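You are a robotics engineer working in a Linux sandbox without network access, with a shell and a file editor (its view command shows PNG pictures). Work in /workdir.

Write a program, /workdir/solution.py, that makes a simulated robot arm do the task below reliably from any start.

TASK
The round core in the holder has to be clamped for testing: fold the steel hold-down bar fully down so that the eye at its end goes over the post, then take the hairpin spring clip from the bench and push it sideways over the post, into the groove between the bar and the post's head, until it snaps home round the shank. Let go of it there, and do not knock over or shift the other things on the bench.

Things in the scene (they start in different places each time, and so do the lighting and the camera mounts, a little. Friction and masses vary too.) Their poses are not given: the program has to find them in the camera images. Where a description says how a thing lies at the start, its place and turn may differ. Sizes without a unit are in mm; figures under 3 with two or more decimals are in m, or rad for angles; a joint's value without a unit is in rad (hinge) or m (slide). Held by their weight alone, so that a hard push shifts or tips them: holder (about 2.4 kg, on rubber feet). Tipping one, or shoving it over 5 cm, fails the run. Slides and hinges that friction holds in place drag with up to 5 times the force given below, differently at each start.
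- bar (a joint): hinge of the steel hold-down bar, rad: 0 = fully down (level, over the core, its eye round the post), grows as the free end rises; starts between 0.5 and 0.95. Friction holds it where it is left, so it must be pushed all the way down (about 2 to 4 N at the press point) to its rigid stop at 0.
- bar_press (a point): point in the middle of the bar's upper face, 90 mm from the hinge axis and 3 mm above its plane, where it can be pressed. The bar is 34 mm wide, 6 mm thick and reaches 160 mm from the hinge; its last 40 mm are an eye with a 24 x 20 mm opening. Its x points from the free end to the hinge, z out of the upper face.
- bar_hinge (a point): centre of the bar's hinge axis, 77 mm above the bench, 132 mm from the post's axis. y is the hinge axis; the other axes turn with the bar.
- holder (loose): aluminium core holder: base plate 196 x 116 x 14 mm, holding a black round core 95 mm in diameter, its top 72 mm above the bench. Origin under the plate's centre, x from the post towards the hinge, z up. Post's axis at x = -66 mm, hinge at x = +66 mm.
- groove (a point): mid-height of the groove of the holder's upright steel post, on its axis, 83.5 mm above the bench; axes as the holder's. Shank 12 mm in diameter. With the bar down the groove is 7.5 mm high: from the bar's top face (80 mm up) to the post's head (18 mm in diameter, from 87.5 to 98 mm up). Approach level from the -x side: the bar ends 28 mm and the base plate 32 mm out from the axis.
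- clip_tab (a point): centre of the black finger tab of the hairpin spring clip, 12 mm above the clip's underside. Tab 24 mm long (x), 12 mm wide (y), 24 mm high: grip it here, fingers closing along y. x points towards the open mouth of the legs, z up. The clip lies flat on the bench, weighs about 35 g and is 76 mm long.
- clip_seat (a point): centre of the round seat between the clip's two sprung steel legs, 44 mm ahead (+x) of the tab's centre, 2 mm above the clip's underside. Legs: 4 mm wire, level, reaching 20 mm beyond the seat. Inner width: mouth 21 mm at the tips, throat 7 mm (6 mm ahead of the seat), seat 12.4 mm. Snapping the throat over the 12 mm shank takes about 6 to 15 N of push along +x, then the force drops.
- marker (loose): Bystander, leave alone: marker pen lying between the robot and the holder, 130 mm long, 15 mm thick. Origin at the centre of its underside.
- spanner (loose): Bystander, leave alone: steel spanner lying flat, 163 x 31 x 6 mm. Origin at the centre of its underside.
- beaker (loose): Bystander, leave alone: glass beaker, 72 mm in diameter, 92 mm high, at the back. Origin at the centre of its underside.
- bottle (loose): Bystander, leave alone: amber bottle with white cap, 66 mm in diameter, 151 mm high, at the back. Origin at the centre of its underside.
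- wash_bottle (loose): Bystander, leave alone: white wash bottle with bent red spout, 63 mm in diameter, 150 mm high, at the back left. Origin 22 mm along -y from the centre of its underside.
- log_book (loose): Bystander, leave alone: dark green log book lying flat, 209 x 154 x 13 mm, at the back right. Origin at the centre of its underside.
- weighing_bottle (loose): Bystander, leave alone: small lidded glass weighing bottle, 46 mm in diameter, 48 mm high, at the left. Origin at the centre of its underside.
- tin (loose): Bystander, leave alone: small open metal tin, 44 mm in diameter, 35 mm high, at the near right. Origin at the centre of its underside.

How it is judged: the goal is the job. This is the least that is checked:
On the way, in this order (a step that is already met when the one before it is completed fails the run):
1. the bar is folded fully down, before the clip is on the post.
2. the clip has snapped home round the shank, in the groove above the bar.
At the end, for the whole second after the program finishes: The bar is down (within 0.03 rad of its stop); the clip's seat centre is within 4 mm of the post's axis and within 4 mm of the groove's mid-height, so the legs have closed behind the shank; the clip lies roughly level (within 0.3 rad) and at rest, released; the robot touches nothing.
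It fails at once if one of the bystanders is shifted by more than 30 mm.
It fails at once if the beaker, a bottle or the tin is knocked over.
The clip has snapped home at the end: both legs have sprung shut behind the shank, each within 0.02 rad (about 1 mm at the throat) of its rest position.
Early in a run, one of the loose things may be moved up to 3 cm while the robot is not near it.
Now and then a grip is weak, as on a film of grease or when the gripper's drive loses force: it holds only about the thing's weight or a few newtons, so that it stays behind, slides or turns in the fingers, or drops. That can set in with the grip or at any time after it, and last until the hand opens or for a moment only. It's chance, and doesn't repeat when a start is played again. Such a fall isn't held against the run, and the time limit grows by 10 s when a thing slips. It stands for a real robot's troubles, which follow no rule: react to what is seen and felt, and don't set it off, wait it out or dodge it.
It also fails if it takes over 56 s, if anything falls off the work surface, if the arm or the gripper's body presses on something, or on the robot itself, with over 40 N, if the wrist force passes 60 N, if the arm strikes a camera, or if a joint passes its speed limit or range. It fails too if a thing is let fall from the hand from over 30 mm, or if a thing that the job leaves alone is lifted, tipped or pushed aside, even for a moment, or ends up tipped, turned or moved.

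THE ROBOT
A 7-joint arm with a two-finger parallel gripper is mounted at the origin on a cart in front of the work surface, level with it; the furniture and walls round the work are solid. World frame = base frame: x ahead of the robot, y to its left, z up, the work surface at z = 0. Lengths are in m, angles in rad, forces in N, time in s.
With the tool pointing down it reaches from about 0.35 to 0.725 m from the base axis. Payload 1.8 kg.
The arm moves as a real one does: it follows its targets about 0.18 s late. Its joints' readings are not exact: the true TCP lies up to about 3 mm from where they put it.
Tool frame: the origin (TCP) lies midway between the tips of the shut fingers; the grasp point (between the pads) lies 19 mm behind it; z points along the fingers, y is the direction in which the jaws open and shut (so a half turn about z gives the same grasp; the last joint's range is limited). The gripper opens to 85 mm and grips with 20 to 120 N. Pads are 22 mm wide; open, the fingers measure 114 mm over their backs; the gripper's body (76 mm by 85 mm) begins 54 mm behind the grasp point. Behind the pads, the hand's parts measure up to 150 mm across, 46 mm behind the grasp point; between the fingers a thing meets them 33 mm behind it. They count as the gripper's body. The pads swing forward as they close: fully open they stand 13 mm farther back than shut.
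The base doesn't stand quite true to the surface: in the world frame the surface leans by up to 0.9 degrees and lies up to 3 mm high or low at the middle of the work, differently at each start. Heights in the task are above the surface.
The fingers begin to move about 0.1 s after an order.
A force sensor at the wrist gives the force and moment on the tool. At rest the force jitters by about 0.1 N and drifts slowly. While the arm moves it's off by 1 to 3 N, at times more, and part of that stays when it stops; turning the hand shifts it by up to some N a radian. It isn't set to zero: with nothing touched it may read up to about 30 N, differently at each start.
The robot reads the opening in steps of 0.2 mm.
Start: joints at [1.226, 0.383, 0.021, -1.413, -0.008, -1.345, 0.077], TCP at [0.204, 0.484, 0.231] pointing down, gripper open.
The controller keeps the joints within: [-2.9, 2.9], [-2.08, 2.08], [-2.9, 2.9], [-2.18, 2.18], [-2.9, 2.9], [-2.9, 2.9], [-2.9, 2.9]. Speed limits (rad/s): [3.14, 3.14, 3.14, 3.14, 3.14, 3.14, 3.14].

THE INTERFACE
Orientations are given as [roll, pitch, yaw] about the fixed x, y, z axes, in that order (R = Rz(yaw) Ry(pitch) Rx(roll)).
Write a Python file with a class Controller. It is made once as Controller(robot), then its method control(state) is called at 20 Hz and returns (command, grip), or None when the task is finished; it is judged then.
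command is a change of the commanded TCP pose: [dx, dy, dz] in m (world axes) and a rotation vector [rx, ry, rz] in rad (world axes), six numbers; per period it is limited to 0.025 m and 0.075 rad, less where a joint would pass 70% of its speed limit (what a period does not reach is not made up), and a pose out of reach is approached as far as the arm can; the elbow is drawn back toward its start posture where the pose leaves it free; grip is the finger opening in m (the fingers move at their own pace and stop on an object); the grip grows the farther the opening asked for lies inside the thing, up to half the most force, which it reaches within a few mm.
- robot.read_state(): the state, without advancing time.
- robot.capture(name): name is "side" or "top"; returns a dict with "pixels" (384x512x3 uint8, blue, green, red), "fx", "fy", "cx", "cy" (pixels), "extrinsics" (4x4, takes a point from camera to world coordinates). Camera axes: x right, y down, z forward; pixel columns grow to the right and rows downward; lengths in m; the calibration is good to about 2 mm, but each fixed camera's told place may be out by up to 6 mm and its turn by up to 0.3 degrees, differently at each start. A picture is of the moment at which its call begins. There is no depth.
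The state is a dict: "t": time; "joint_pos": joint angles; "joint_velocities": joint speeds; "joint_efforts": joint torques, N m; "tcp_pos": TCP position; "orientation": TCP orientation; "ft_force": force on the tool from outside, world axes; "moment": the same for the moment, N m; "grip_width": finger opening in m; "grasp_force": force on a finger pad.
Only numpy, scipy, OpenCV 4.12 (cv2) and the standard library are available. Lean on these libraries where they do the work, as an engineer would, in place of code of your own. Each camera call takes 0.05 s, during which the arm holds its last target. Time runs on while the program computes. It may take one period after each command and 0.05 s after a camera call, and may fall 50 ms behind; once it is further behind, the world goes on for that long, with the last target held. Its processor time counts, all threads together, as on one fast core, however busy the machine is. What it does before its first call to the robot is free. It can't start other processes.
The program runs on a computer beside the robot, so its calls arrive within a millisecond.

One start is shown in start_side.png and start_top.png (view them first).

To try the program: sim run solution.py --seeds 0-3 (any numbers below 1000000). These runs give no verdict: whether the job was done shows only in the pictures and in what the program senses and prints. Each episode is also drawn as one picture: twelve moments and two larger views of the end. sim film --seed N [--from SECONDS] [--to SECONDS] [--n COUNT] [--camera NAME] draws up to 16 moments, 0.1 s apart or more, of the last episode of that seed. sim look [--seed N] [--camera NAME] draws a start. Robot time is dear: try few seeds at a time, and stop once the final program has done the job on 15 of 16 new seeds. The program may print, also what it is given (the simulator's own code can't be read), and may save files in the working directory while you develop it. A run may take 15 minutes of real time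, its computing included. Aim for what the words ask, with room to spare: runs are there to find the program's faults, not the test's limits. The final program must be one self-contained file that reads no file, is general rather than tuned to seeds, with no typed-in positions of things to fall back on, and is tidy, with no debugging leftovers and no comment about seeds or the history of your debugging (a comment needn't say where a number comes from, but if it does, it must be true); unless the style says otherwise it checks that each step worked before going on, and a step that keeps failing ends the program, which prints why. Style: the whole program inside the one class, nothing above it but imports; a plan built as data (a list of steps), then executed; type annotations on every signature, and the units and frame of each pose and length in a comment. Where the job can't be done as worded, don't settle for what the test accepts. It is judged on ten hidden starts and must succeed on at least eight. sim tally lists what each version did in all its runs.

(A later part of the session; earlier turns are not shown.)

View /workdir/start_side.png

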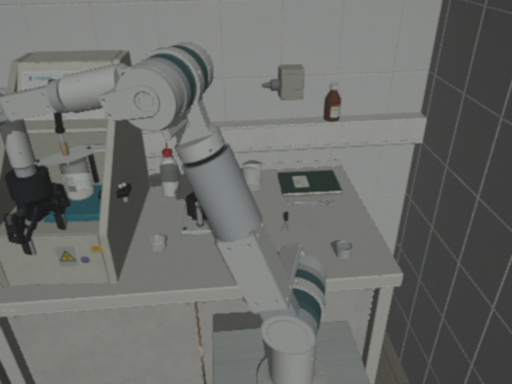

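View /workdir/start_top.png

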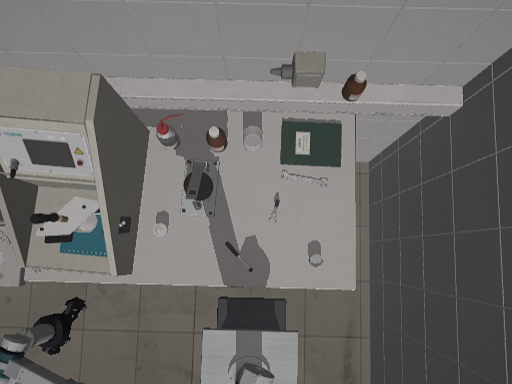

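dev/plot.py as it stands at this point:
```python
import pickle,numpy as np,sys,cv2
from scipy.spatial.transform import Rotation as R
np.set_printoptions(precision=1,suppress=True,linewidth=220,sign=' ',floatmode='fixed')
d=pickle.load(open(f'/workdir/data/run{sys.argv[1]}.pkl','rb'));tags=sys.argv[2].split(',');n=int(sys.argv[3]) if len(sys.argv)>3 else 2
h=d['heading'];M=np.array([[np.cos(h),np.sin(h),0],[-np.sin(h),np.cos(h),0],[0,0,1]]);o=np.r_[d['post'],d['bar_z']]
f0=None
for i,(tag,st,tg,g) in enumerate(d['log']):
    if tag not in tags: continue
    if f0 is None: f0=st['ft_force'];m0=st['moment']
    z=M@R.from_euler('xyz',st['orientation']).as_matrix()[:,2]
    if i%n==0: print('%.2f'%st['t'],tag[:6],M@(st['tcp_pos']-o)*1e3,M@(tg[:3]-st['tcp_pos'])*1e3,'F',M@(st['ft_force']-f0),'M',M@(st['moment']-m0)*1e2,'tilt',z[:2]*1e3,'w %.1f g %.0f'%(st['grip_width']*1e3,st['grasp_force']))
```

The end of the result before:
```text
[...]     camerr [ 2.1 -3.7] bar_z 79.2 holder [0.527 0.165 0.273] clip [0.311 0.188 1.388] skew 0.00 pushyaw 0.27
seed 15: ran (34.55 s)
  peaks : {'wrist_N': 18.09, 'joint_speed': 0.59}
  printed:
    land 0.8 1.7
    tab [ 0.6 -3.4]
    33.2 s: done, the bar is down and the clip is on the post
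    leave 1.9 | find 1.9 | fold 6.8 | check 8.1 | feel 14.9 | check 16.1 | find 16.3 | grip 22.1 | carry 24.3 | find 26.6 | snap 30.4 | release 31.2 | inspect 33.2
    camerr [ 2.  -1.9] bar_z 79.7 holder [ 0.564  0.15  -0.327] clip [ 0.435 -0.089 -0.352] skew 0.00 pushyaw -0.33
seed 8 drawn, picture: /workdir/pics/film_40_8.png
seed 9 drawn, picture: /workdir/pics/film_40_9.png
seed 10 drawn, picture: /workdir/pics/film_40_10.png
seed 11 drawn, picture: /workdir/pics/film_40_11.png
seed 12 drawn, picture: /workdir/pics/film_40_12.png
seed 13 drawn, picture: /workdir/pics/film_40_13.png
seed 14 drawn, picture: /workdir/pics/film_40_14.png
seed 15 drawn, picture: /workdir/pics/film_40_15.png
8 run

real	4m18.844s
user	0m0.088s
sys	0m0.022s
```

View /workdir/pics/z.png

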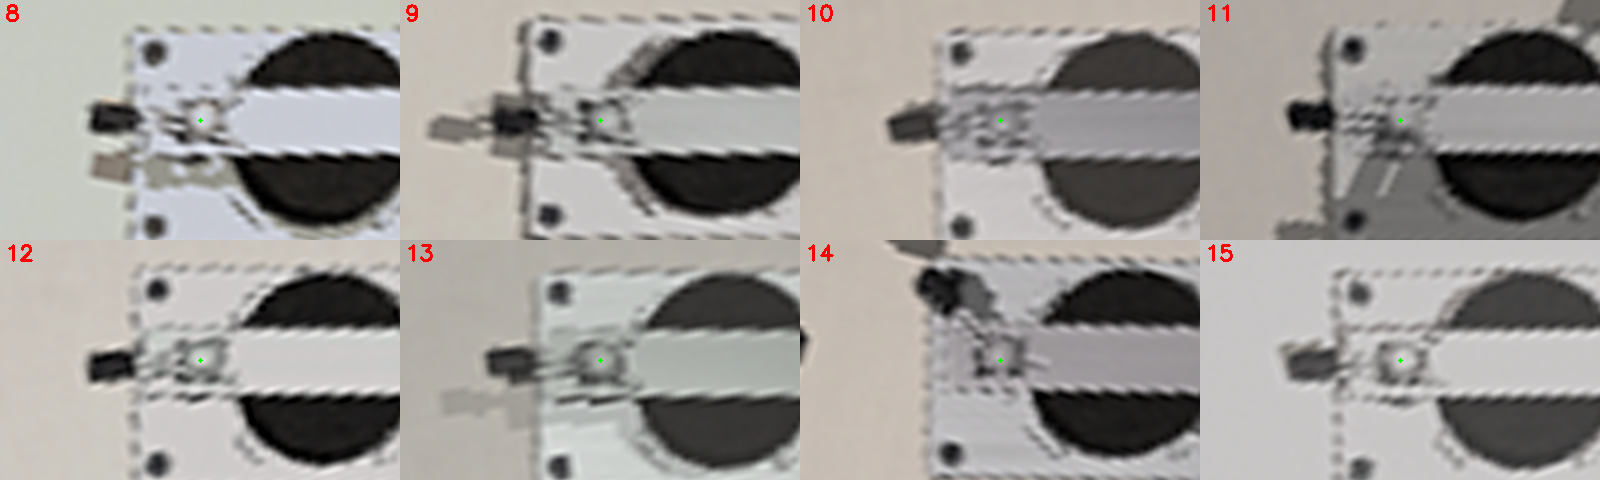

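```bash
cd /workdir; python3 dev/plot.py 8 "grip clip,carry clip,find groove" 4 | sed -n 20,52p; echo;  python3 dev/plot.py 11 "grip clip,carry clip,find groove" 5 | sed -n 25,100p; echo; python3 dev/plot.py 14 "carry clip,find groove,snap clip,release clip" 3 | tail -62
```

```text
19.88 grip c [ -51.5 -466.5  -77.2] [ 0.5  0.6 -6.3] F [-0.6  0.3  0.1] M [ 0.3 -1.9 -0.5] tilt [-0.1 -0.1] w 40.0 g 0
20.07 grip c [ -51.3 -466.7  -81.2] [ 0.4  0.9  0.6] F [-1.1  0.8 12.2] M [ 31.3 -13.7  -0.0] tilt [-1.1 -1.1] w 40.0 g 6
20.27 grip c [ -51.3 -466.8  -81.1] [ 0.3  1.0  3.9] F [-1.8  0.4  9.1] M [ 8.0  1.9 -2.3] tilt [-3.4 -3.2] w 40.0 g 4
20.48 grip c [ -51.8 -466.2  -80.9] [ 0.8  0.3  3.7] F [-1.1  0.2 -0.4] M [-1.4 -0.4  0.2] tilt [-2.7  1.2] w 40.0 g 0
20.68 grip c [ -52.0 -466.2  -79.0] [ 1.1  0.3  1.7] F [-0.2  0.4 -0.3] M [-0.9 -2.4  0.5] tilt [-2.3  1.2] w 40.0 g 0
20.88 grip c [ -51.7 -466.5  -77.9] [ 0.8  0.6  0.6] F [-0.5  0.2 -0.1] M [-0.2 -3.4 -1.3] tilt [-0.9  0.4] w 40.0 g 0
21.07 grip c [ -51.6 -466.4  -77.6] [ 0.7  0.5  0.3] F [-0.7  0.4 -0.2] M [ 1.1 -2.5 -0.8] tilt [-0.6  0.4] w 19.2 g 0
21.27 grip c [ -51.5 -466.6  -77.3] [ 0.5  0.7  0.1] F [-0.4  0.0  0.1] M [-0.9 -1.3  0.5] tilt [-0.1 -0.2] w 10.7 g 62
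21.48 carry  [ -51.4 -466.2  -76.9] [  0.5   0.3  19.3] F [-0.3 -0.0 -1.0] M [ 0.0 -2.8 -0.3] tilt [ 0.4  0.7] w 11.7 g 15
21.68 carry  [ -55.2 -463.7  -59.8] [ 4.2 -2.2 44.1] F [-0.4  0.8 -1.1] M [ 1.3 -0.5 -0.6] tilt [-8.7  7.1] w 11.7 g 15
21.88 carry  [ -53.4 -465.0  -20.9] [ 2.5 -0.9 43.8] F [-1.4  0.9 -0.1] M [ 0.1 -1.8 -0.8] tilt [-4.3  3.6] w 11.7 g 15
22.07 carry  [ -53.1 -465.3   16.7] [  2.2   0.4  17.9] F [-0.3  0.0 -0.7] M [ 1.2 -0.6 -2.0] tilt [-2.9  2.4] w 11.7 g 15
22.27 carry  [ -52.3 -464.4   32.0] [-0.1 20.6  2.6] F [-0.4  0.0 -1.0] M [ 2.1 -0.1 -1.4] tilt [ 0.1  0.7] w 11.7 g 15
22.48 carry  [ -52.5 -446.4   34.9] [-2.8 46.5 -0.4] F [-0.7 -0.7 -1.1] M [-2.1 -0.8 -1.6] tilt [ 2.2 -0.9] w 11.7 g 15
22.68 carry  [ -54.6 -404.4   35.3] [-4.8 64.8 -0.7] F [-0.3  0.3 -0.4] M [-1.8  1.7 -3.5] tilt [ 2.2 -0.6] w 11.7 g 15
22.88 carry  [ -57.6 -345.7   35.6] [-6.4 76.1 -1.0] F [-0.8  0.9 -1.9] M [ 0.0  3.0 -3.3] tilt [ 2.9  0.1] w 11.7 g 15
23.07 carry  [ -61.5 -276.5   35.8] [-7.4 80.2 -1.2] F [-1.9 -0.4 -0.2] M [ 1.8  3.9 -0.9] tilt [ 3.4  0.9] w 11.7 g 15
23.27 carry  [ -66.1 -203.5   35.8] [-7.4 77.2 -1.3] F [-1.3  0.5 -0.2] M [ 0.7  5.0 -4.2] tilt [ 3.6  1.3] w 11.7 g 15
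23.48 carry  [ -71.2 -130.8   35.8] [-6.4 64.7 -1.2] F [-1.3  1.0 -0.3] M [ 5.8 10.4 -2.6] tilt [ 3.1  4.0] w 11.7 g 15
23.68 carry  [-75.9 -70.7  35.9] [-4.6 48.6 -1.3] F [-1.5 -0.1 -0.1] M [ 3.7 12.1 -1.2] tilt [ 4.2  3.0] w 11.7 g 15
23.88 carry  [-82.9 -26.8  35.7] [ 1.0 25.8 -1.1] F [-2.3 -1.4 -1.4] M [ 1.3 11.2 -3.8] tilt [ 0.5  1.0] w 11.7 g 15
24.07 carry  [-83.5  -3.3  35.5] [ 1.5  3.3 -1.0] F [-2.4 -1.0 -0.6] M [ 0.3 11.2 -2.6] tilt [ 2.6  1.6] w 11.7 g 15
24.27 find g [-82.9  -1.1  33.9] [  0.9   1.2 -16.1] F [-1.9 -1.2 -0.1] M [-3.5 11.0 -4.9] tilt [ 0.9 -1.9] w 11.7 g 15
24.48 find g [-79.9   0.5  20.4] [ -2.1  -0.5 -13.5] F [-1.6 -1.1 -0.1] M [-1.9 11.5 -3.1] tilt [ 5.2  3.0] w 11.7 g 15
24.68 find g [-82.5  -1.1   8.6] [ 0.5  1.1 -1.7] F [-1.7 -0.9 -0.8] M [-2.8 10.5 -3.1] tilt [-1.5 -1.5] w 11.7 g 15
24.88 find g [-82.8  -0.9   6.6] [ 0.8  0.9 -1.7] F [-1.7 -1.0 -0.1] M [-1.8 14.7 -3.4] tilt [-0.7 -1.1] w 11.7 g 15
25.07 find g [-83.3  -1.0   4.5] [ 1.3  1.0 -1.6] F [-1.7 -0.7 -0.6] M [-1.7 13.8 -2.8] tilt [-1.5 -1.0] w 11.7 g 15
25.27 find g [-83.6  -1.1   2.3] [ 1.6  1.1 -1.4] F [-1.4 -0.8  0.1] M [-3.4 11.4 -4.1] tilt [-1.9 -1.2] w 11.7 g 15
25.48 find g [-83.9  -1.1   0.2] [ 1.9  1.1 -1.3] F [-2.0 -0.6 -0.5] M [-2.1 12.8 -2.4] tilt [-2.5 -1.1] w 11.7 g 15
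25.68 find g [-83.0  -0.8  -1.3] [ 1.0  0.8 -1.7] F [-2.0 -1.1  0.1] M [-0.3 13.2 -3.5] tilt [-0.8 -0.4] w 11.7 g 15
25.88 find g [-82.7  -0.6  -3.2] [ 0.7  0.7 -1.9] F [-1.9 -1.1 -0.1] M [-2.4 12.6 -2.0] tilt [-0.3 -0.2] w 11.7 g 15
26.07 find g [-82.6  -0.6  -5.2] [ 0.6  0.6 -1.9] F [-1.9 -1.0 -0.1] M [-1.5 12.3 -3.6] tilt [-0.2 -0.1] w 11.7 g 14
32.52 grip c [-232.3 -436.2  171.0] [ 6.3  0.2 -1.7] F [-0.6  1.1 -1.1] M [ 6.7 -1.2 -1.6] tilt [ 4.7  0.5] w 40.0 g 0

23.81 grip c [ 102.8 -331.2  -79.9] [-0.6  0.5  0.6] F [-0.3  0.3  3.4] M [ 2.5 -3.4 13.1] tilt [-0.4 -0.5] w 40.0 g 1
24.06 grip c [ 102.8 -330.9  -79.9] [-0.6  0.3  4.0] F [ 1.0 -0.4  3.2] M [ -7.3 -27.0  11.8] tilt [-0.4 -2.8] w 40.0 g 2
24.31 grip c [ 100.4 -331.1  -78.5] [ 1.8  0.4  2.5] F [ 0.3 -0.3  0.0] M [-5.3 -5.7  9.4] tilt [-6.2  0.4] w 40.0 g 0
24.56 grip c [ 101.9 -331.1  -76.1] [ 0.3  0.5  0.2] F [-0.0 -0.4  0.1] M [-5.4 -3.4 10.5] tilt [-2.1  0.0] w 40.0 g 0
24.81 grip c [ 102.6 -331.1  -75.3] [-0.5  0.5 -0.6] F [-0.1 -1.0  0.8] M [-9.6 -5.7  3.2] tilt [-0.3  0.0] w 11.7 g 7
25.06 carry  [ 102.7 -331.0  -75.1] [-0.6  0.4  4.1] F [ 0.1 -0.4 -0.1] M [-7.6 -3.2 10.9] tilt [ 0.1  0.2] w 10.7 g 62
25.31 carry  [ 102.3 -331.0  -64.4] [-0.1  0.3 34.8] F [-0.3 -1.3 -0.7] M [-8.0 -1.9  9.7] tilt [-1.8  0.4] w 11.7 g 13
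25.56 carry  [ 103.1 -331.2  -21.3] [-0.9  0.6 41.4] F [-0.6 -0.7  0.0] M [-6.9 -2.5 10.7] tilt [ 0.3 -0.3] w 11.7 g 13
25.81 carry  [ 103.3 -331.6   24.3] [-1.5  1.7 13.7] F [ 0.0  0.1  0.4] M [-6.3 -1.7 10.1] tilt [ 2.3 -1.6] w 11.7 g 13
26.06 carry  [ 101.7 -329.0   38.6] [-11.8  20.5  -0.7] F [-0.4 -1.2 -0.6] M [-14.3  -1.3  11.0] tilt [ 1.1 -2.0] w 11.7 g 13
26.31 carry  [  89.6 -302.8   40.4] [-24.8  39.2  -2.5] F [ 0.1 -1.4  0.3] M [-11.2  -2.7  11.6] tilt [ 4.1  0.5] w 11.7 g 13
26.56 carry  [  64.0 -255.2   40.6] [-32.3  51.0  -2.7] F [-0.0 -1.0  0.4] M [-7.9 -1.3 12.3] tilt [ 4.1  1.5] w 11.7 g 13
26.81 carry  [  30.8 -194.3   40.8] [-35.2  55.0  -2.8] F [ 0.6 -0.2 -0.1] M [-6.7  1.0 10.8] tilt [ 4.0  2.6] w 11.7 g 13
27.06 carry  [  -5.2 -129.4   40.8] [-33.3  51.3  -2.9] F [ 0.1 -0.9  0.1] M [-5.7  1.3 10.6] tilt [ 3.5  3.8] w 11.7 g 13
27.31 carry  [-39.8 -68.1  40.9] [-25.8  38.6  -3.0] F [-0.0 -1.6 -0.1] M [-3.8  3.4 11.7] tilt [ 3.0  5.0] w 11.7 g 13
27.56 carry  [-68.9 -23.5  41.1] [-11.6  20.8  -3.2] F [-1.0 -0.2 -1.3] M [-2.7  5.0  8.5] tilt [-0.2  5.7] w 11.7 g 13
27.81 carry  [-82.1  -1.1  41.3] [ 0.2  1.1 -3.4] F [-1.1 -0.0 -0.1] M [ 0.3  5.7  7.7] tilt [-0.5  6.2] w 11.7 g 13
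28.06 carry  [-82.0  -0.2  40.0] [ 0.0  0.2 -2.1] F [-0.6 -0.2 -0.1] M [-3.9  3.1  9.1] tilt [ 0.1  1.3] w 11.7 g 13
28.31 carry  [-80.0  -0.7  39.4] [-2.0  0.7 -1.4] F [-0.7 -0.1  0.1] M [-3.9  2.7  9.0] tilt [ 1.0  1.0] w 11.7 g 13
28.56 find g [-79.9   0.1  38.3] [-2.1 -0.1 -5.1] F [-0.8 -0.0 -0.3] M [-3.3  3.4  8.3] tilt [ 1.4  0.6] w 11.7 g 13
28.81 find g [-80.4  -0.0  30.6] [ -1.6   0.0 -21.4] F [-0.2 -0.4 -0.0] M [-3.9  2.5  8.0] tilt [ 3.4  2.4] w 11.7 g 13
29.06 find g [-81.4  -0.4  11.5] [-0.6  0.4 -3.7] F [-0.7  0.2 -0.5] M [-2.5  2.5  9.1] tilt [ 0.1  0.4] w 11.7 g 13
29.31 find g [-81.2  -0.4   8.8] [-0.8  0.4 -2.9] F [-0.5 -0.1 -0.1] M [-4.5  2.5  7.9] tilt [ 0.4  0.4] w 11.7 g 13
29.56 find g [-81.3  -0.5   6.4] [-0.7  0.5 -3.0] F [-0.6 -0.1  0.1] M [-3.1  3.1  9.1] tilt [ 0.1  0.1] w 11.7 g 13
29.81 find g [-81.3  -0.5   3.8] [-0.7  0.5 -3.0] F [-0.4  0.2  0.1] M [-4.3  2.7  9.0] tilt [ 0.0 -0.0] w 11.7 g 13
30.06 find g [-81.3  -0.5   1.4] [-0.7  0.5 -3.0] F [-0.6 -0.2  0.2] M [-3.5  3.1  9.4] tilt [ 0.2  0.0] w 11.7 g 13
30.31 find g [-81.3  -0.5  -1.2] [-0.6  0.5 -3.0] F [-0.7  0.0  0.1] M [-4.1  3.2  7.8] tilt [ 0.0 -0.0] w 11.7 g 13
30.56 find g [-81.4  -0.5  -3.7] [-0.6  0.5 -3.0] F [-0.5  0.0  0.4] M [-5.2  3.6  8.3] tilt [-0.0 -0.0] w 11.7 g 13
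37.11 grip c [ -89.0 -424.3  174.5] [20.4  8.2 -3.4] F [ 0.2 -0.3 -0.2] M [-3.2 -4.5 10.9] tilt [ 2.0  4.5] w 40.0 g 0
37.36 grip c [ -60.4 -417.7  169.5] [ 64.3  39.0 -25.3] F [ 0.4 -2.3  1.5] M [-14.9   0.1  10.9] tilt [-1.9 -6.2] w 40.0 g 0
37.61 grip c [  15.6 -372.8  136.8] [ 60.9  31.4 -51.7] F [-0.0  0.6  0.8] M [-4.1 -3.9  9.8] tilt [ 2.1  0.8] w 40.0 g 0
37.86 grip c [  80.9 -337.1   80.7] [ 20.0   8.4 -25.5] F [ 0.3  0.4 -0.6] M [-3.2 -8.2 10.5] tilt [ 1.6  4.3] w 40.0 g 0
38.11 grip c [ 103.1 -328.0   49.5] [ -2.1  -0.7 -55.0] F [-1.0 -0.8  1.0] M [-6.4 -1.6 10.0] tilt [ 7.1  0.9] w 40.0 g 0
38.36 grip c [ 105.9 -326.4   -9.8] [ -4.9  -2.3 -30.2] F [ 0.9 -0.1 -0.8] M [-6.6 -2.7 11.0] tilt [ 8.1  3.2] w 40.0 g 0
38.61 grip c [ 103.9 -328.8  -36.2] [-3.0  0.0 -3.8] F [ 0.2 -0.4 -0.1] M [-6.4 -1.7 11.2] tilt [ 4.7  1.0] w 40.0 g 0
38.86 grip c [ 102.4 -330.3  -38.5] [-1.4  1.6 -1.5] F [-0.2 -0.7  0.3] M [-5.3 -1.1 10.1] tilt [ 2.1 -0.1] w 40.0 g 0
39.11 grip c [ 101.9 -329.3  -39.0] [-0.9  0.6 -2.5] F [ 0.1 -0.7  0.3] M [-6.7 -4.0 10.7] tilt [ 0.8 -0.1] w 40.0 g 0
39.36 grip c [ 101.7 -329.2  -42.1] [-0.7  0.5 -6.9] F [-0.3 -0.4  0.7] M [-5.7 -2.1 11.1] tilt [ 0.2 -0.1] w 40.0 g 0
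39.61 grip c [ 101.6 -329.2  -49.3] [-0.6  0.5 -7.2] F [-0.5 -0.5  0.5] M [-6.8 -2.6 10.3] tilt [-0.1 -0.1] w 40.0 g 0
39.86 grip c [ 101.6 -329.2  -56.7] [-0.6  0.5 -7.3] F [-0.2 -0.4 -0.1] M [-7.2 -1.7 11.5] tilt [-0.0 -0.1] w 40.0 g 0
40.11 grip c [ 101.6 -329.2  -64.2] [-0.6  0.5 -7.3] F [ 0.1 -0.3  0.2] M [-5.1 -2.7 11.3] tilt [ 0.0 -0.1] w 40.0 g 0
40.36 grip c [ 101.6 -329.2  -71.7] [-0.6  0.5 -7.3] F [ 0.2 -0.7  0.4] M [-5.2 -2.8 10.9] tilt [ 0.0 -0.1] w 40.0 g 0
40.61 grip c [ 101.6 -329.2  -79.2] [-0.7  0.5 -7.3] F [ 0.1 -0.5  0.2] M [-7.1 -3.0 10.2] tilt [ 0.0 -0.1] w 40.0 g 0
40.86 grip c [ 101.6 -329.4  -80.1] [-0.7  0.6  4.1] F [-2.3 -0.5 14.3] M [-3.5  7.4 11.3] tilt [-0.9 -6.5] w 40.0 g 7
41.11 grip c [  99.0 -329.2  -79.6] [ 1.9  0.4  3.6] F [-0.1 -0.3 -0.1] M [-4.9 -1.2 10.4] tilt [-7.2  0.2] w 40.0 g 0
41.36 grip c [  99.6 -329.4  -77.2] [ 1.3  0.7  1.2] F [-0.1 -0.5 -0.0] M [-3.4 -3.0 10.6] tilt [-4.5  0.3] w 40.0 g 0
41.61 grip c [ 101.2 -328.8  -75.7] [-0.2  0.1 -0.3] F [ 0.0 -0.6  0.1] M [-6.1 -3.6 12.1] tilt [-0.9  0.5] w 26.6 g 0
41.86 grip c [ 101.5 -329.2  -75.3] [-0.6  0.4 -0.8] F [ 0.0 -0.8 -0.3] M [-7.6 -5.0 10.8] tilt [ 0.0  0.1] w 10.7 g 62
42.11 carry  [ 100.9 -329.0  -73.1] [  0.1   0.2  23.5] F [-0.2 -0.3 -1.1] M [-5.7 -3.0 12.4] tilt [-2.0  0.6] w 11.5 g 27
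42.36 carry  [ 101.6 -329.2  -41.0] [-0.7  0.4 42.9] F [ 0.1 -1.1 -0.6] M [-7.5 -2.9 12.4] tilt [-0.4  0.1] w 11.5 g 27
42.61 carry  [ 102.1 -329.5    8.3] [-1.1  0.8 28.3] F [ 0.2 -1.4 -0.0] M [-6.5 -2.0 11.3] tilt [ 1.5 -1.0] w 11.5 g 27
42.86 carry  [ 101.6 -329.0   36.1] [-6.3 10.4  1.9] F [-0.4 -0.4  0.4] M [-5.9 -4.1 11.5] tilt [ 1.9 -0.6] w 11.5 g 27
43.11 carry  [  95.5 -313.9   40.3] [-20.5  31.7  -2.3] F [ 0.1 -1.0 -0.9] M [-10.4  -3.0  11.2] tilt [ 4.1  0.6] w 11.5 g 27
43.36 carry  [  74.5 -274.8   40.6] [-29.7  47.0  -2.7] F [-0.2 -2.0  0.8] M [-9.6 -1.9 12.6] tilt [ 4.1  1.1] w 11.5 g 27
43.61 carry  [  43.9 -218.5   40.7] [-34.4  54.1  -2.8] F [-0.8 -1.6 -0.1] M [-6.8 -0.6 10.4] tilt [ 4.1  2.1] w 11.5 g 27
43.86 carry  [   8.6 -154.4   40.8] [-34.4  53.4  -2.9] F [-1.6 -1.8 -0.0] M [-6.5  0.9 12.0] tilt [ 3.7  3.3] w 11.5 g 27
44.11 carry  [-26.6 -91.5  40.8] [-29.5  44.9  -2.9] F [-0.7 -0.2 -0.6] M [-5.7  2.1 10.7] tilt [ 3.1  4.3] w 11.5 g 27
44.36 carry  [-58.9 -38.5  41.4] [-17.4  28.3  -3.5] F [-0.8 -0.6  0.3] M [-4.0  3.6 10.8] tilt [ 1.9  6.0] w 11.5 g 27
44.61 carry  [-78.9  -6.4  41.2] [-3.1  6.4 -3.3] F [-1.3 -0.1  0.9] M [-1.5  4.9  8.8] tilt [-0.4  6.0] w 11.5 g 27
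44.86 carry  [-82.2  -0.2  40.7] [ 0.2  0.2 -2.8] F [-0.6 -0.6 -0.2] M [-3.6  3.2  9.4] tilt [ 0.6  3.0] w 11.5 g 27
45.11 carry  [-81.1   0.0  39.7] [-0.9 -0.0 -1.7] F [-0.7 -0.3 -0.0] M [-4.5  2.6  8.4] tilt [ 0.7  1.2] w 11.5 g 27
45.36 carry  [-79.3  -0.3  39.0] [-2.7  0.3 -1.1] F [-0.7 -0.4  0.3] M [-2.4  2.1  7.6] tilt [ 1.8  1.1] w 11.5 g 27
45.61 find g [-80.7  -0.2  35.9] [ -1.3   0.2 -18.6] F [-0.6 -0.1 -0.2] M [-2.1  3.7  9.1] tilt [ 0.9  0.8] w 11.5 g 27
45.86 find g [-81.2  -0.3  16.8] [-0.8  0.3 -9.0] F [-0.5  0.1 -0.7] M [-4.9  2.8  7.7] tilt [ 1.2  1.0] w 11.5 g 27
46.11 find g [-81.3  -0.4   9.4] [-0.7  0.4 -2.5] F [-0.6 -0.1  0.0] M [-3.3  1.8  8.6] tilt [ 0.4  0.4] w 11.5 g 27
46.36 find g [-81.3  -0.5   7.4] [-0.7  0.4 -3.0] F [-0.7 -0.5 -0.1] M [-2.8  3.1  8.2] tilt [ 0.2  0.2] w 11.5 g 27
46.61 find g [-81.3  -0.5   4.8] [-0.7  0.5 -3.0] F [-0.6 -0.2  0.1] M [-3.5  3.0  9.2] tilt [ 0.0 -0.0] w 11.5 g 27
46.86 find g [-81.3  -0.5   2.3] [-0.7  0.5 -3.0] F [-0.9 -0.2  0.3] M [-4.1  1.8  8.0] tilt [ 0.1 -0.1] w 11.5 g 27
47.11 find g [-81.3  -0.5  -0.1] [-0.7  0.5 -3.0] F [-0.7 -0.3  0.6] M [-4.6  1.3  9.0] tilt [ 0.1  0.0] w 11.5 g 27
47.36 find g [-81.4  -0.5  -2.7] [-0.6  0.5 -3.0] F [-0.6 -0.6  0.6] M [-2.3  2.9  8.5] tilt [-0.0 -0.0] w 11.5 g 27
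53.91 grip c [ -89.7 -427.2  175.3] [ 3.2  2.0 -2.5] F [-0.3 -0.7  0.3] M [-12.0  -0.1  10.3] tilt [ 1.2  0.4] w 40.0 g 0
54.16 grip c [ -81.0 -424.2  172.5] [ 52.7  30.9 -12.6] F [-1.3 -0.8 -0.1] M [-9.2  6.8 12.3] tilt [-3.0 -0.4] w 40.0 g 0
54.41 grip c [ -16.0 -387.3  154.1] [ 65.9  36.6 -44.3] F [-1.7  1.6  1.9] M [ 0.9 -3.2 11.6] tilt [ 2.3  3.4] w 40.0 g 0
54.66 grip c [  58.4 -345.7  102.7] [ 39.8  21.3 -42.8] F [ 1.3 -0.4  1.2] M [-5.2 -8.2 10.3] tilt [ 3.0  2.0] w 40.0 g 0
54.91 grip c [  96.2 -322.8   60.8] [  3.8  -0.6 -37.4] F [ 0.5 -0.3 -0.1] M [-2.0 -5.6 10.4] tilt [ 1.1  4.1] w 40.0 g 0
55.16 grip c [ 105.0 -321.3   15.4] [ -5.1  -2.2 -52.7] F [-0.5 -0.1  0.0] M [-6.4 -2.9 11.2] tilt [ 9.8  2.7] w 40.0 g 0

30.21 carry  [ -73.2 -218.8   37.7] [-2.1 49.2 -1.9] F [-0.9  0.2  0.0] M [ -0.8   4.7 -10.6] tilt [ 2.5 -0.6] w 10.7 g 62
30.36 carry  [ -74.1 -187.1   37.8] [-2.3 49.2 -1.9] F [-0.3  0.3 -0.0] M [ -0.1   2.8 -11.1] tilt [ 2.7 -0.5] w 10.7 g 62
30.51 carry  [ -75.0 -155.3   37.9] [-2.4 47.9 -2.0] F [-0.2 -0.7 -0.1] M [ -1.4   2.7 -13.3] tilt [ 3.0 -0.5] w 10.7 g 62
30.66 carry  [ -75.9 -124.2   37.9] [-2.4 45.4 -2.1] F [ 0.5 -1.0 -0.6] M [ -1.2   2.8 -15.5] tilt [ 3.1 -0.5] w 10.7 g 62
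30.81 carry  [-76.9 -94.8  37.9] [-2.4 41.6 -2.1] F [-0.3 -0.8 -1.0] M [ -0.0   2.0 -17.2] tilt [ 3.2 -0.4] w 10.7 g 62
30.96 carry  [-77.8 -67.8  37.9] [-2.2 36.6 -2.1] F [ 0.5  0.4 -0.2] M [ -0.9   1.0 -19.5] tilt [ 3.3 -0.3] w 10.7 g 62
31.11 carry  [-78.6 -44.0  37.9] [-2.0 30.3 -2.1] F [-1.2  0.2 -0.0] M [ -1.7  -0.5 -20.3] tilt [ 3.4 -0.2] w 10.7 g 62
31.26 carry  [-79.3 -23.9  37.9] [-1.7 22.2 -2.1] F [-0.8  1.8 -0.4] M [ -2.1   0.1 -20.5] tilt [ 3.4 -0.1] w 10.7 g 62
31.41 carry  [-79.9  -7.7  37.9] [-1.3 11.8 -2.1] F [-0.6  1.0 -0.4] M [  0.6  -1.3 -19.7] tilt [ 3.4  0.3] w 10.7 g 62
31.56 carry  [-80.3   1.6  37.9] [-0.9  3.0 -2.0] F [-0.6  0.4 -0.4] M [  1.4  -0.3 -21.0] tilt [ 3.7  0.2] w 10.7 g 62
31.71 carry  [-81.6   3.0  37.8] [ 0.4  1.5 -1.9] F [ 0.0  0.1 -0.1] M [ -2.8   0.2 -20.5] tilt [ 3.2 -1.4] w 10.7 g 62
31.86 carry  [-83.4   2.6  36.3] [ 2.2  2.0 -0.5] F [-0.4  0.4 -0.7] M [ -2.6  -0.8 -21.0] tilt [-1.0 -1.7] w 10.7 g 62
32.01 carry  [-83.3   1.6  36.0] [ 2.1  3.0 -0.1] F [-0.1  0.2 -0.6] M [ -1.9   0.3 -20.2] tilt [-2.5 -1.2] w 10.7 g 62
32.16 carry  [-82.5  -0.1  36.1] [ 1.3  4.6 -0.2] F [-0.3  0.1 -0.4] M [ -4.3   0.1 -20.7] tilt [-1.1 -1.5] w 10.7 g 62
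32.31 carry  [-82.3  -0.3  36.2] [ 1.1  4.8 -0.3] F [-0.3 -0.3 -0.4] M [ -6.0   0.2 -20.9] tilt [-0.7 -2.3] w 10.7 g 62
32.46 find g [-81.7   3.4  36.1] [ 0.5  1.2 -1.5] F [-0.5  0.1 -0.3] M [ -4.0  -2.0 -20.1] tilt [-1.0 -1.5] w 10.7 g 62
32.61 find g [-80.5  10.3  35.1] [ -0.7  -5.8 -13.5] F [-0.2 -0.4 -0.2] M [ -3.4  -0.9 -22.3] tilt [ 0.2  1.5] w 10.7 g 62
32.76 find g [-77.2  12.3  28.4] [ -4.0  -7.7 -19.7] F [-0.6  0.9 -0.2] M [ -4.0  -1.9 -21.2] tilt [ 7.0  2.0] w 10.7 g 62
32.91 find g [-79.2   7.5  15.1] [-2.0 -2.9 -7.7] F [ 0.1 -0.5 -0.9] M [ -6.5  -0.3 -19.9] tilt [ 1.8  0.5] w 10.7 g 62
33.06 find g [-80.5   6.3   9.2] [-0.7 -1.8 -1.7] F [ 0.0  0.3 -0.7] M [ -5.3  -0.2 -20.9] tilt [-0.8 -1.4] w 10.7 g 62
33.21 find g [-80.1   9.2   7.8] [-1.1 -4.7 -1.9] F [-0.1 -0.1 -0.3] M [ -3.6  -2.1 -20.1] tilt [ 1.1 -0.1] w 10.7 g 62
33.36 find g [-80.6   8.7   6.5] [-0.6 -4.2 -2.1] F [-0.6 -0.1 -0.6] M [ -3.6  -2.5 -19.2] tilt [ 0.4 -0.3] w 10.7 g 62
33.51 find g [-80.9   7.0   5.0] [-0.3 -2.4 -2.1] F [-0.5 -0.0 -0.6] M [ -5.9  -0.4 -20.7] tilt [-0.5 -1.2] w 10.7 g 62
33.66 find g [-81.1   7.6   3.4] [-0.1 -3.1 -2.0] F [-0.2  0.1  0.0] M [ -3.4  -1.1 -20.0] tilt [-0.8 -0.2] w 10.7 g 62
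33.81 find g [-80.9   7.5   2.6] [-0.3 -2.9  2.0] F [-1.2 -0.0  4.7] M [ -1.1 -12.7 -19.8] tilt [ 0.3 -1.3] w 10.7 g 62
33.96 find g [-80.9   7.7   3.1] [-0.3 -3.1  1.7] F [ 0.1 -0.2  0.7] M [ -6.3 -14.9 -21.3] tilt [ 0.7 -0.6] w 10.7 g 62
34.11 find g [-81.6   8.2   3.9] [ 0.4 -3.7  1.0] F [-0.5  0.1 -0.2] M [ -2.5   0.5 -19.4] tilt [-1.6  0.6] w 10.7 g 62
34.26 find g [-81.1   8.2   4.5] [-0.1 -3.6  0.4] F [-0.5  0.3 -0.4] M [ -1.5  -1.3 -20.2] tilt [-0.9  0.4] w 10.7 g 62
34.41 find g [-80.9   8.1   4.7] [-0.3 -3.5  0.1] F [-0.2 -0.0 -0.3] M [ -2.4  -0.2 -21.5] tilt [-0.4  0.2] w 10.7 g 62
34.56 find g [-80.7   8.1   4.9] [-0.5 -3.5  0.0] F [-0.1  0.1 -0.4] M [ -2.9  -1.4 -20.3] tilt [-0.2  0.1] w 10.7 g 62
34.71 snap c [-80.7   8.1   4.9] [ 0.1 -3.5 -0.0] F [-0.3  0.1 -0.5] M [ -2.0  -0.6 -21.4] tilt [-0.1  0.0] w 10.7 g 62
34.86 snap c [-80.4   8.1   4.9] [ 6.3 -3.7 -0.1] F [-0.4  0.1 -0.5] M [ -0.6   1.4 -19.8] tilt [-0.4  0.1] w 10.7 g 62
35.01 snap c [-77.6   7.8   4.9] [11.2 -3.6 -0.0] F [-1.0  0.3 -0.8] M [ -2.1   1.3 -21.4] tilt [-4.6 -0.4] w 10.7 g 62
35.16 snap c [-69.6   7.7   4.9] [ 6.0 -3.6 -0.1] F [-0.9  0.0 -0.3] M [ -2.3  -1.4 -19.8] tilt [-1.7 -0.3] w 10.7 g 62
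35.31 snap c [-63.5   7.7   5.0] [ 1.7 -3.7 -0.1] F [ 0.0  0.2 -0.3] M [ -3.2  -1.1 -20.3] tilt [ 3.1  0.3] w 10.7 g 62
35.46 snap c [-61.8   7.6   4.9] [ 1.8 -3.6 -0.0] F [-0.5 -0.1 -0.3] M [ -2.6  -1.0 -19.7] tilt [ 1.3  0.2] w 10.7 g 62
35.61 snap c [-60.3   7.4   4.9] [ 2.1 -3.5 -0.1] F [-0.6  0.0 -0.2] M [ -5.3  -0.1 -21.1] tilt [ 0.0 -0.1] w 10.7 g 62
35.76 snap c [-59.8   7.1   4.9] [ 3.4 -3.2 -0.0] F [-0.9 -0.1 -0.2] M [ -9.6   8.0 -22.7] tilt [-4.2 -0.7] w 10.7 g 62
35.91 snap c [-57.8   6.1   4.8] [ 3.2 -2.3  0.1] F [-1.8 -1.0 -0.5] M [-22.6  20.3 -27.9] tilt [-3.3 -2.2] w 10.7 g 62
36.06 snap c [-56.0   5.5   4.8] [ 3.2 -1.7  0.1] F [-1.9 -1.2 -0.6] M [-31.3  29.5 -29.0] tilt [-2.7 -2.2] w 10.7 g 62
36.21 snap c [-54.1   4.5   5.0] [ 3.1 -0.7 -0.1] F [-2.4 -1.1 -0.3] M [-24.3  38.2 -29.0] tilt [-1.9 -1.8] w 10.7 g 62
36.36 snap c [-53.1   4.8   4.6] [ 3.9 -1.1  0.3] F [-4.5 -1.1  0.1] M [-35.0  74.7 -30.9] tilt [-4.1 -1.8] w 10.7 g 62
36.51 snap c [-51.3   5.0   4.4] [ 3.8 -1.4  0.5] F [-4.4 -2.0 -0.7] M [-47.6  82.2 -32.6] tilt [-4.1 -2.7] w 10.7 g 62
36.66 snap c [-46.4   4.4   5.5] [ 0.8 -0.8 -0.6] F [-0.4 -1.7 -1.2] M [-46.8  -1.1 -31.9] tilt [ 3.1 -5.8] w 10.7 g 62
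36.81 snap c [-42.7   4.4   6.2] [-1.1 -0.8 -1.3] F [-0.2 -2.7  0.5] M [-58.6 -10.7 -33.9] tilt [ 7.9 -7.1] w 10.7 g 62
36.96 snap c [-42.7   4.8   5.7] [ 0.7 -1.3 -0.8] F [-0.2 -3.3  0.4] M [-68.7  -7.8 -36.0] tilt [ 3.1 -5.4] w 10.7 g 62
37.11 snap c [-42.6   5.1   5.2] [ 2.4 -1.7 -0.3] F [-1.0 -3.9  0.3] M [-77.2  10.6 -37.1] tilt [-1.4 -4.0] w 10.7 g 62
37.26 snap c [-42.3   5.4   4.5] [ 3.9 -2.0  0.4] F [-3.5 -4.3  0.9] M [-87.2  54.2 -39.9] tilt [-4.8 -2.6] w 10.7 g 62
37.41 snap c [-42.1   5.5   4.0] [-0.5  0.0  0.9] F [-5.4 -4.4  1.3] M [-89.5  92.6 -41.7] tilt [-8.6 -2.0] w 10.7 g 62
37.56 snap c [-42.0   5.5   3.9] [-2.1 -0.0  1.0] F [-6.1 -5.3  1.1] M [-102.1   99.5  -43.8] tilt [-9.8 -3.9] w 10.7 g 62
37.71 snap c [-42.2   5.7   3.9] [-3.3 -0.1  0.9] F [-2.8 -5.3 -0.4] M [-108.8   46.6  -43.3] tilt [-6.4 -6.5] w 10.7 g 62
37.86 snap c [-42.6   5.9   4.1] [-4.5 -0.3  0.8] F [-0.7 -5.6 -1.7] M [-106.2   12.4  -43.9] tilt [-3.0 -7.1] w 10.7 g 62
38.01 snap c [-42.8   5.9   4.4] [-5.8 -0.2  0.4] F [ 0.8 -5.4 -1.2] M [-106.6  -11.5  -44.3] tilt [ 0.4 -7.6] w 10.7 g 62
38.16 snap c [-42.8   6.0   4.5] [-7.2 -0.3  0.3] F [ 1.0 -5.3 -1.5] M [-109.9  -13.0  -45.0] tilt [ 5.0 -7.3] w 10.7 g 62
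38.31 snap c [-43.1   5.9   4.9] [ 1.0 -0.4 -0.0] F [ 2.0 -5.5 -1.3] M [-107.9  -42.0  -42.3] tilt [ 8.3 -8.0] w 10.7 g 62
38.46 snap c [-43.0   6.0   5.2] [ 0.9 -0.6 -0.3] F [ 0.7 -5.5 -0.2] M [-109.0  -12.0  -45.7] tilt [ 2.5 -8.1] w 10.7 g 62
38.61 snap c [-42.6   6.0   5.0] [ 0.5 -0.5 -0.1] F [-1.9 -5.3  0.8] M [-110.8   27.6  -45.3] tilt [-1.6 -7.7] w 10.7 g 62
38.76 releas [-42.5   5.9   4.9] [ 0.5 -0.5 -0.0] F [-2.3 -5.3  0.9] M [-106.4   33.1  -45.4] tilt [-2.5 -6.7] w 10.7 g 62
38.91 releas [-40.8  24.1   4.0] [ -1.3 -18.6   0.8] F [ 0.9  3.9  0.5] M [ 19.4 -10.4 -20.3] tilt [  2.6  23.7] w 31.5 g 0
39.06 releas [-40.8  12.7   4.6] [-1.3 -7.2  2.0] F [ 0.3 -2.9 -1.3] M [-15.7  -4.1 -21.3] tilt [ 0.7  4.2] w 40.0 g 0
39.21 releas [-41.6  12.4   5.1] [-0.5 -6.9 20.6] F [-0.1 -0.5 -0.3] M [ -7.7  -1.7 -22.3] tilt [-1.5  3.2] w 40.0 g 0
39.36 releas [-41.6   9.5  16.2] [-0.5 -4.1 32.4] F [-0.1 -0.4 -0.5] M [ -0.9  -1.9 -21.5] tilt [-2.9  1.7] w 40.0 g 0
```

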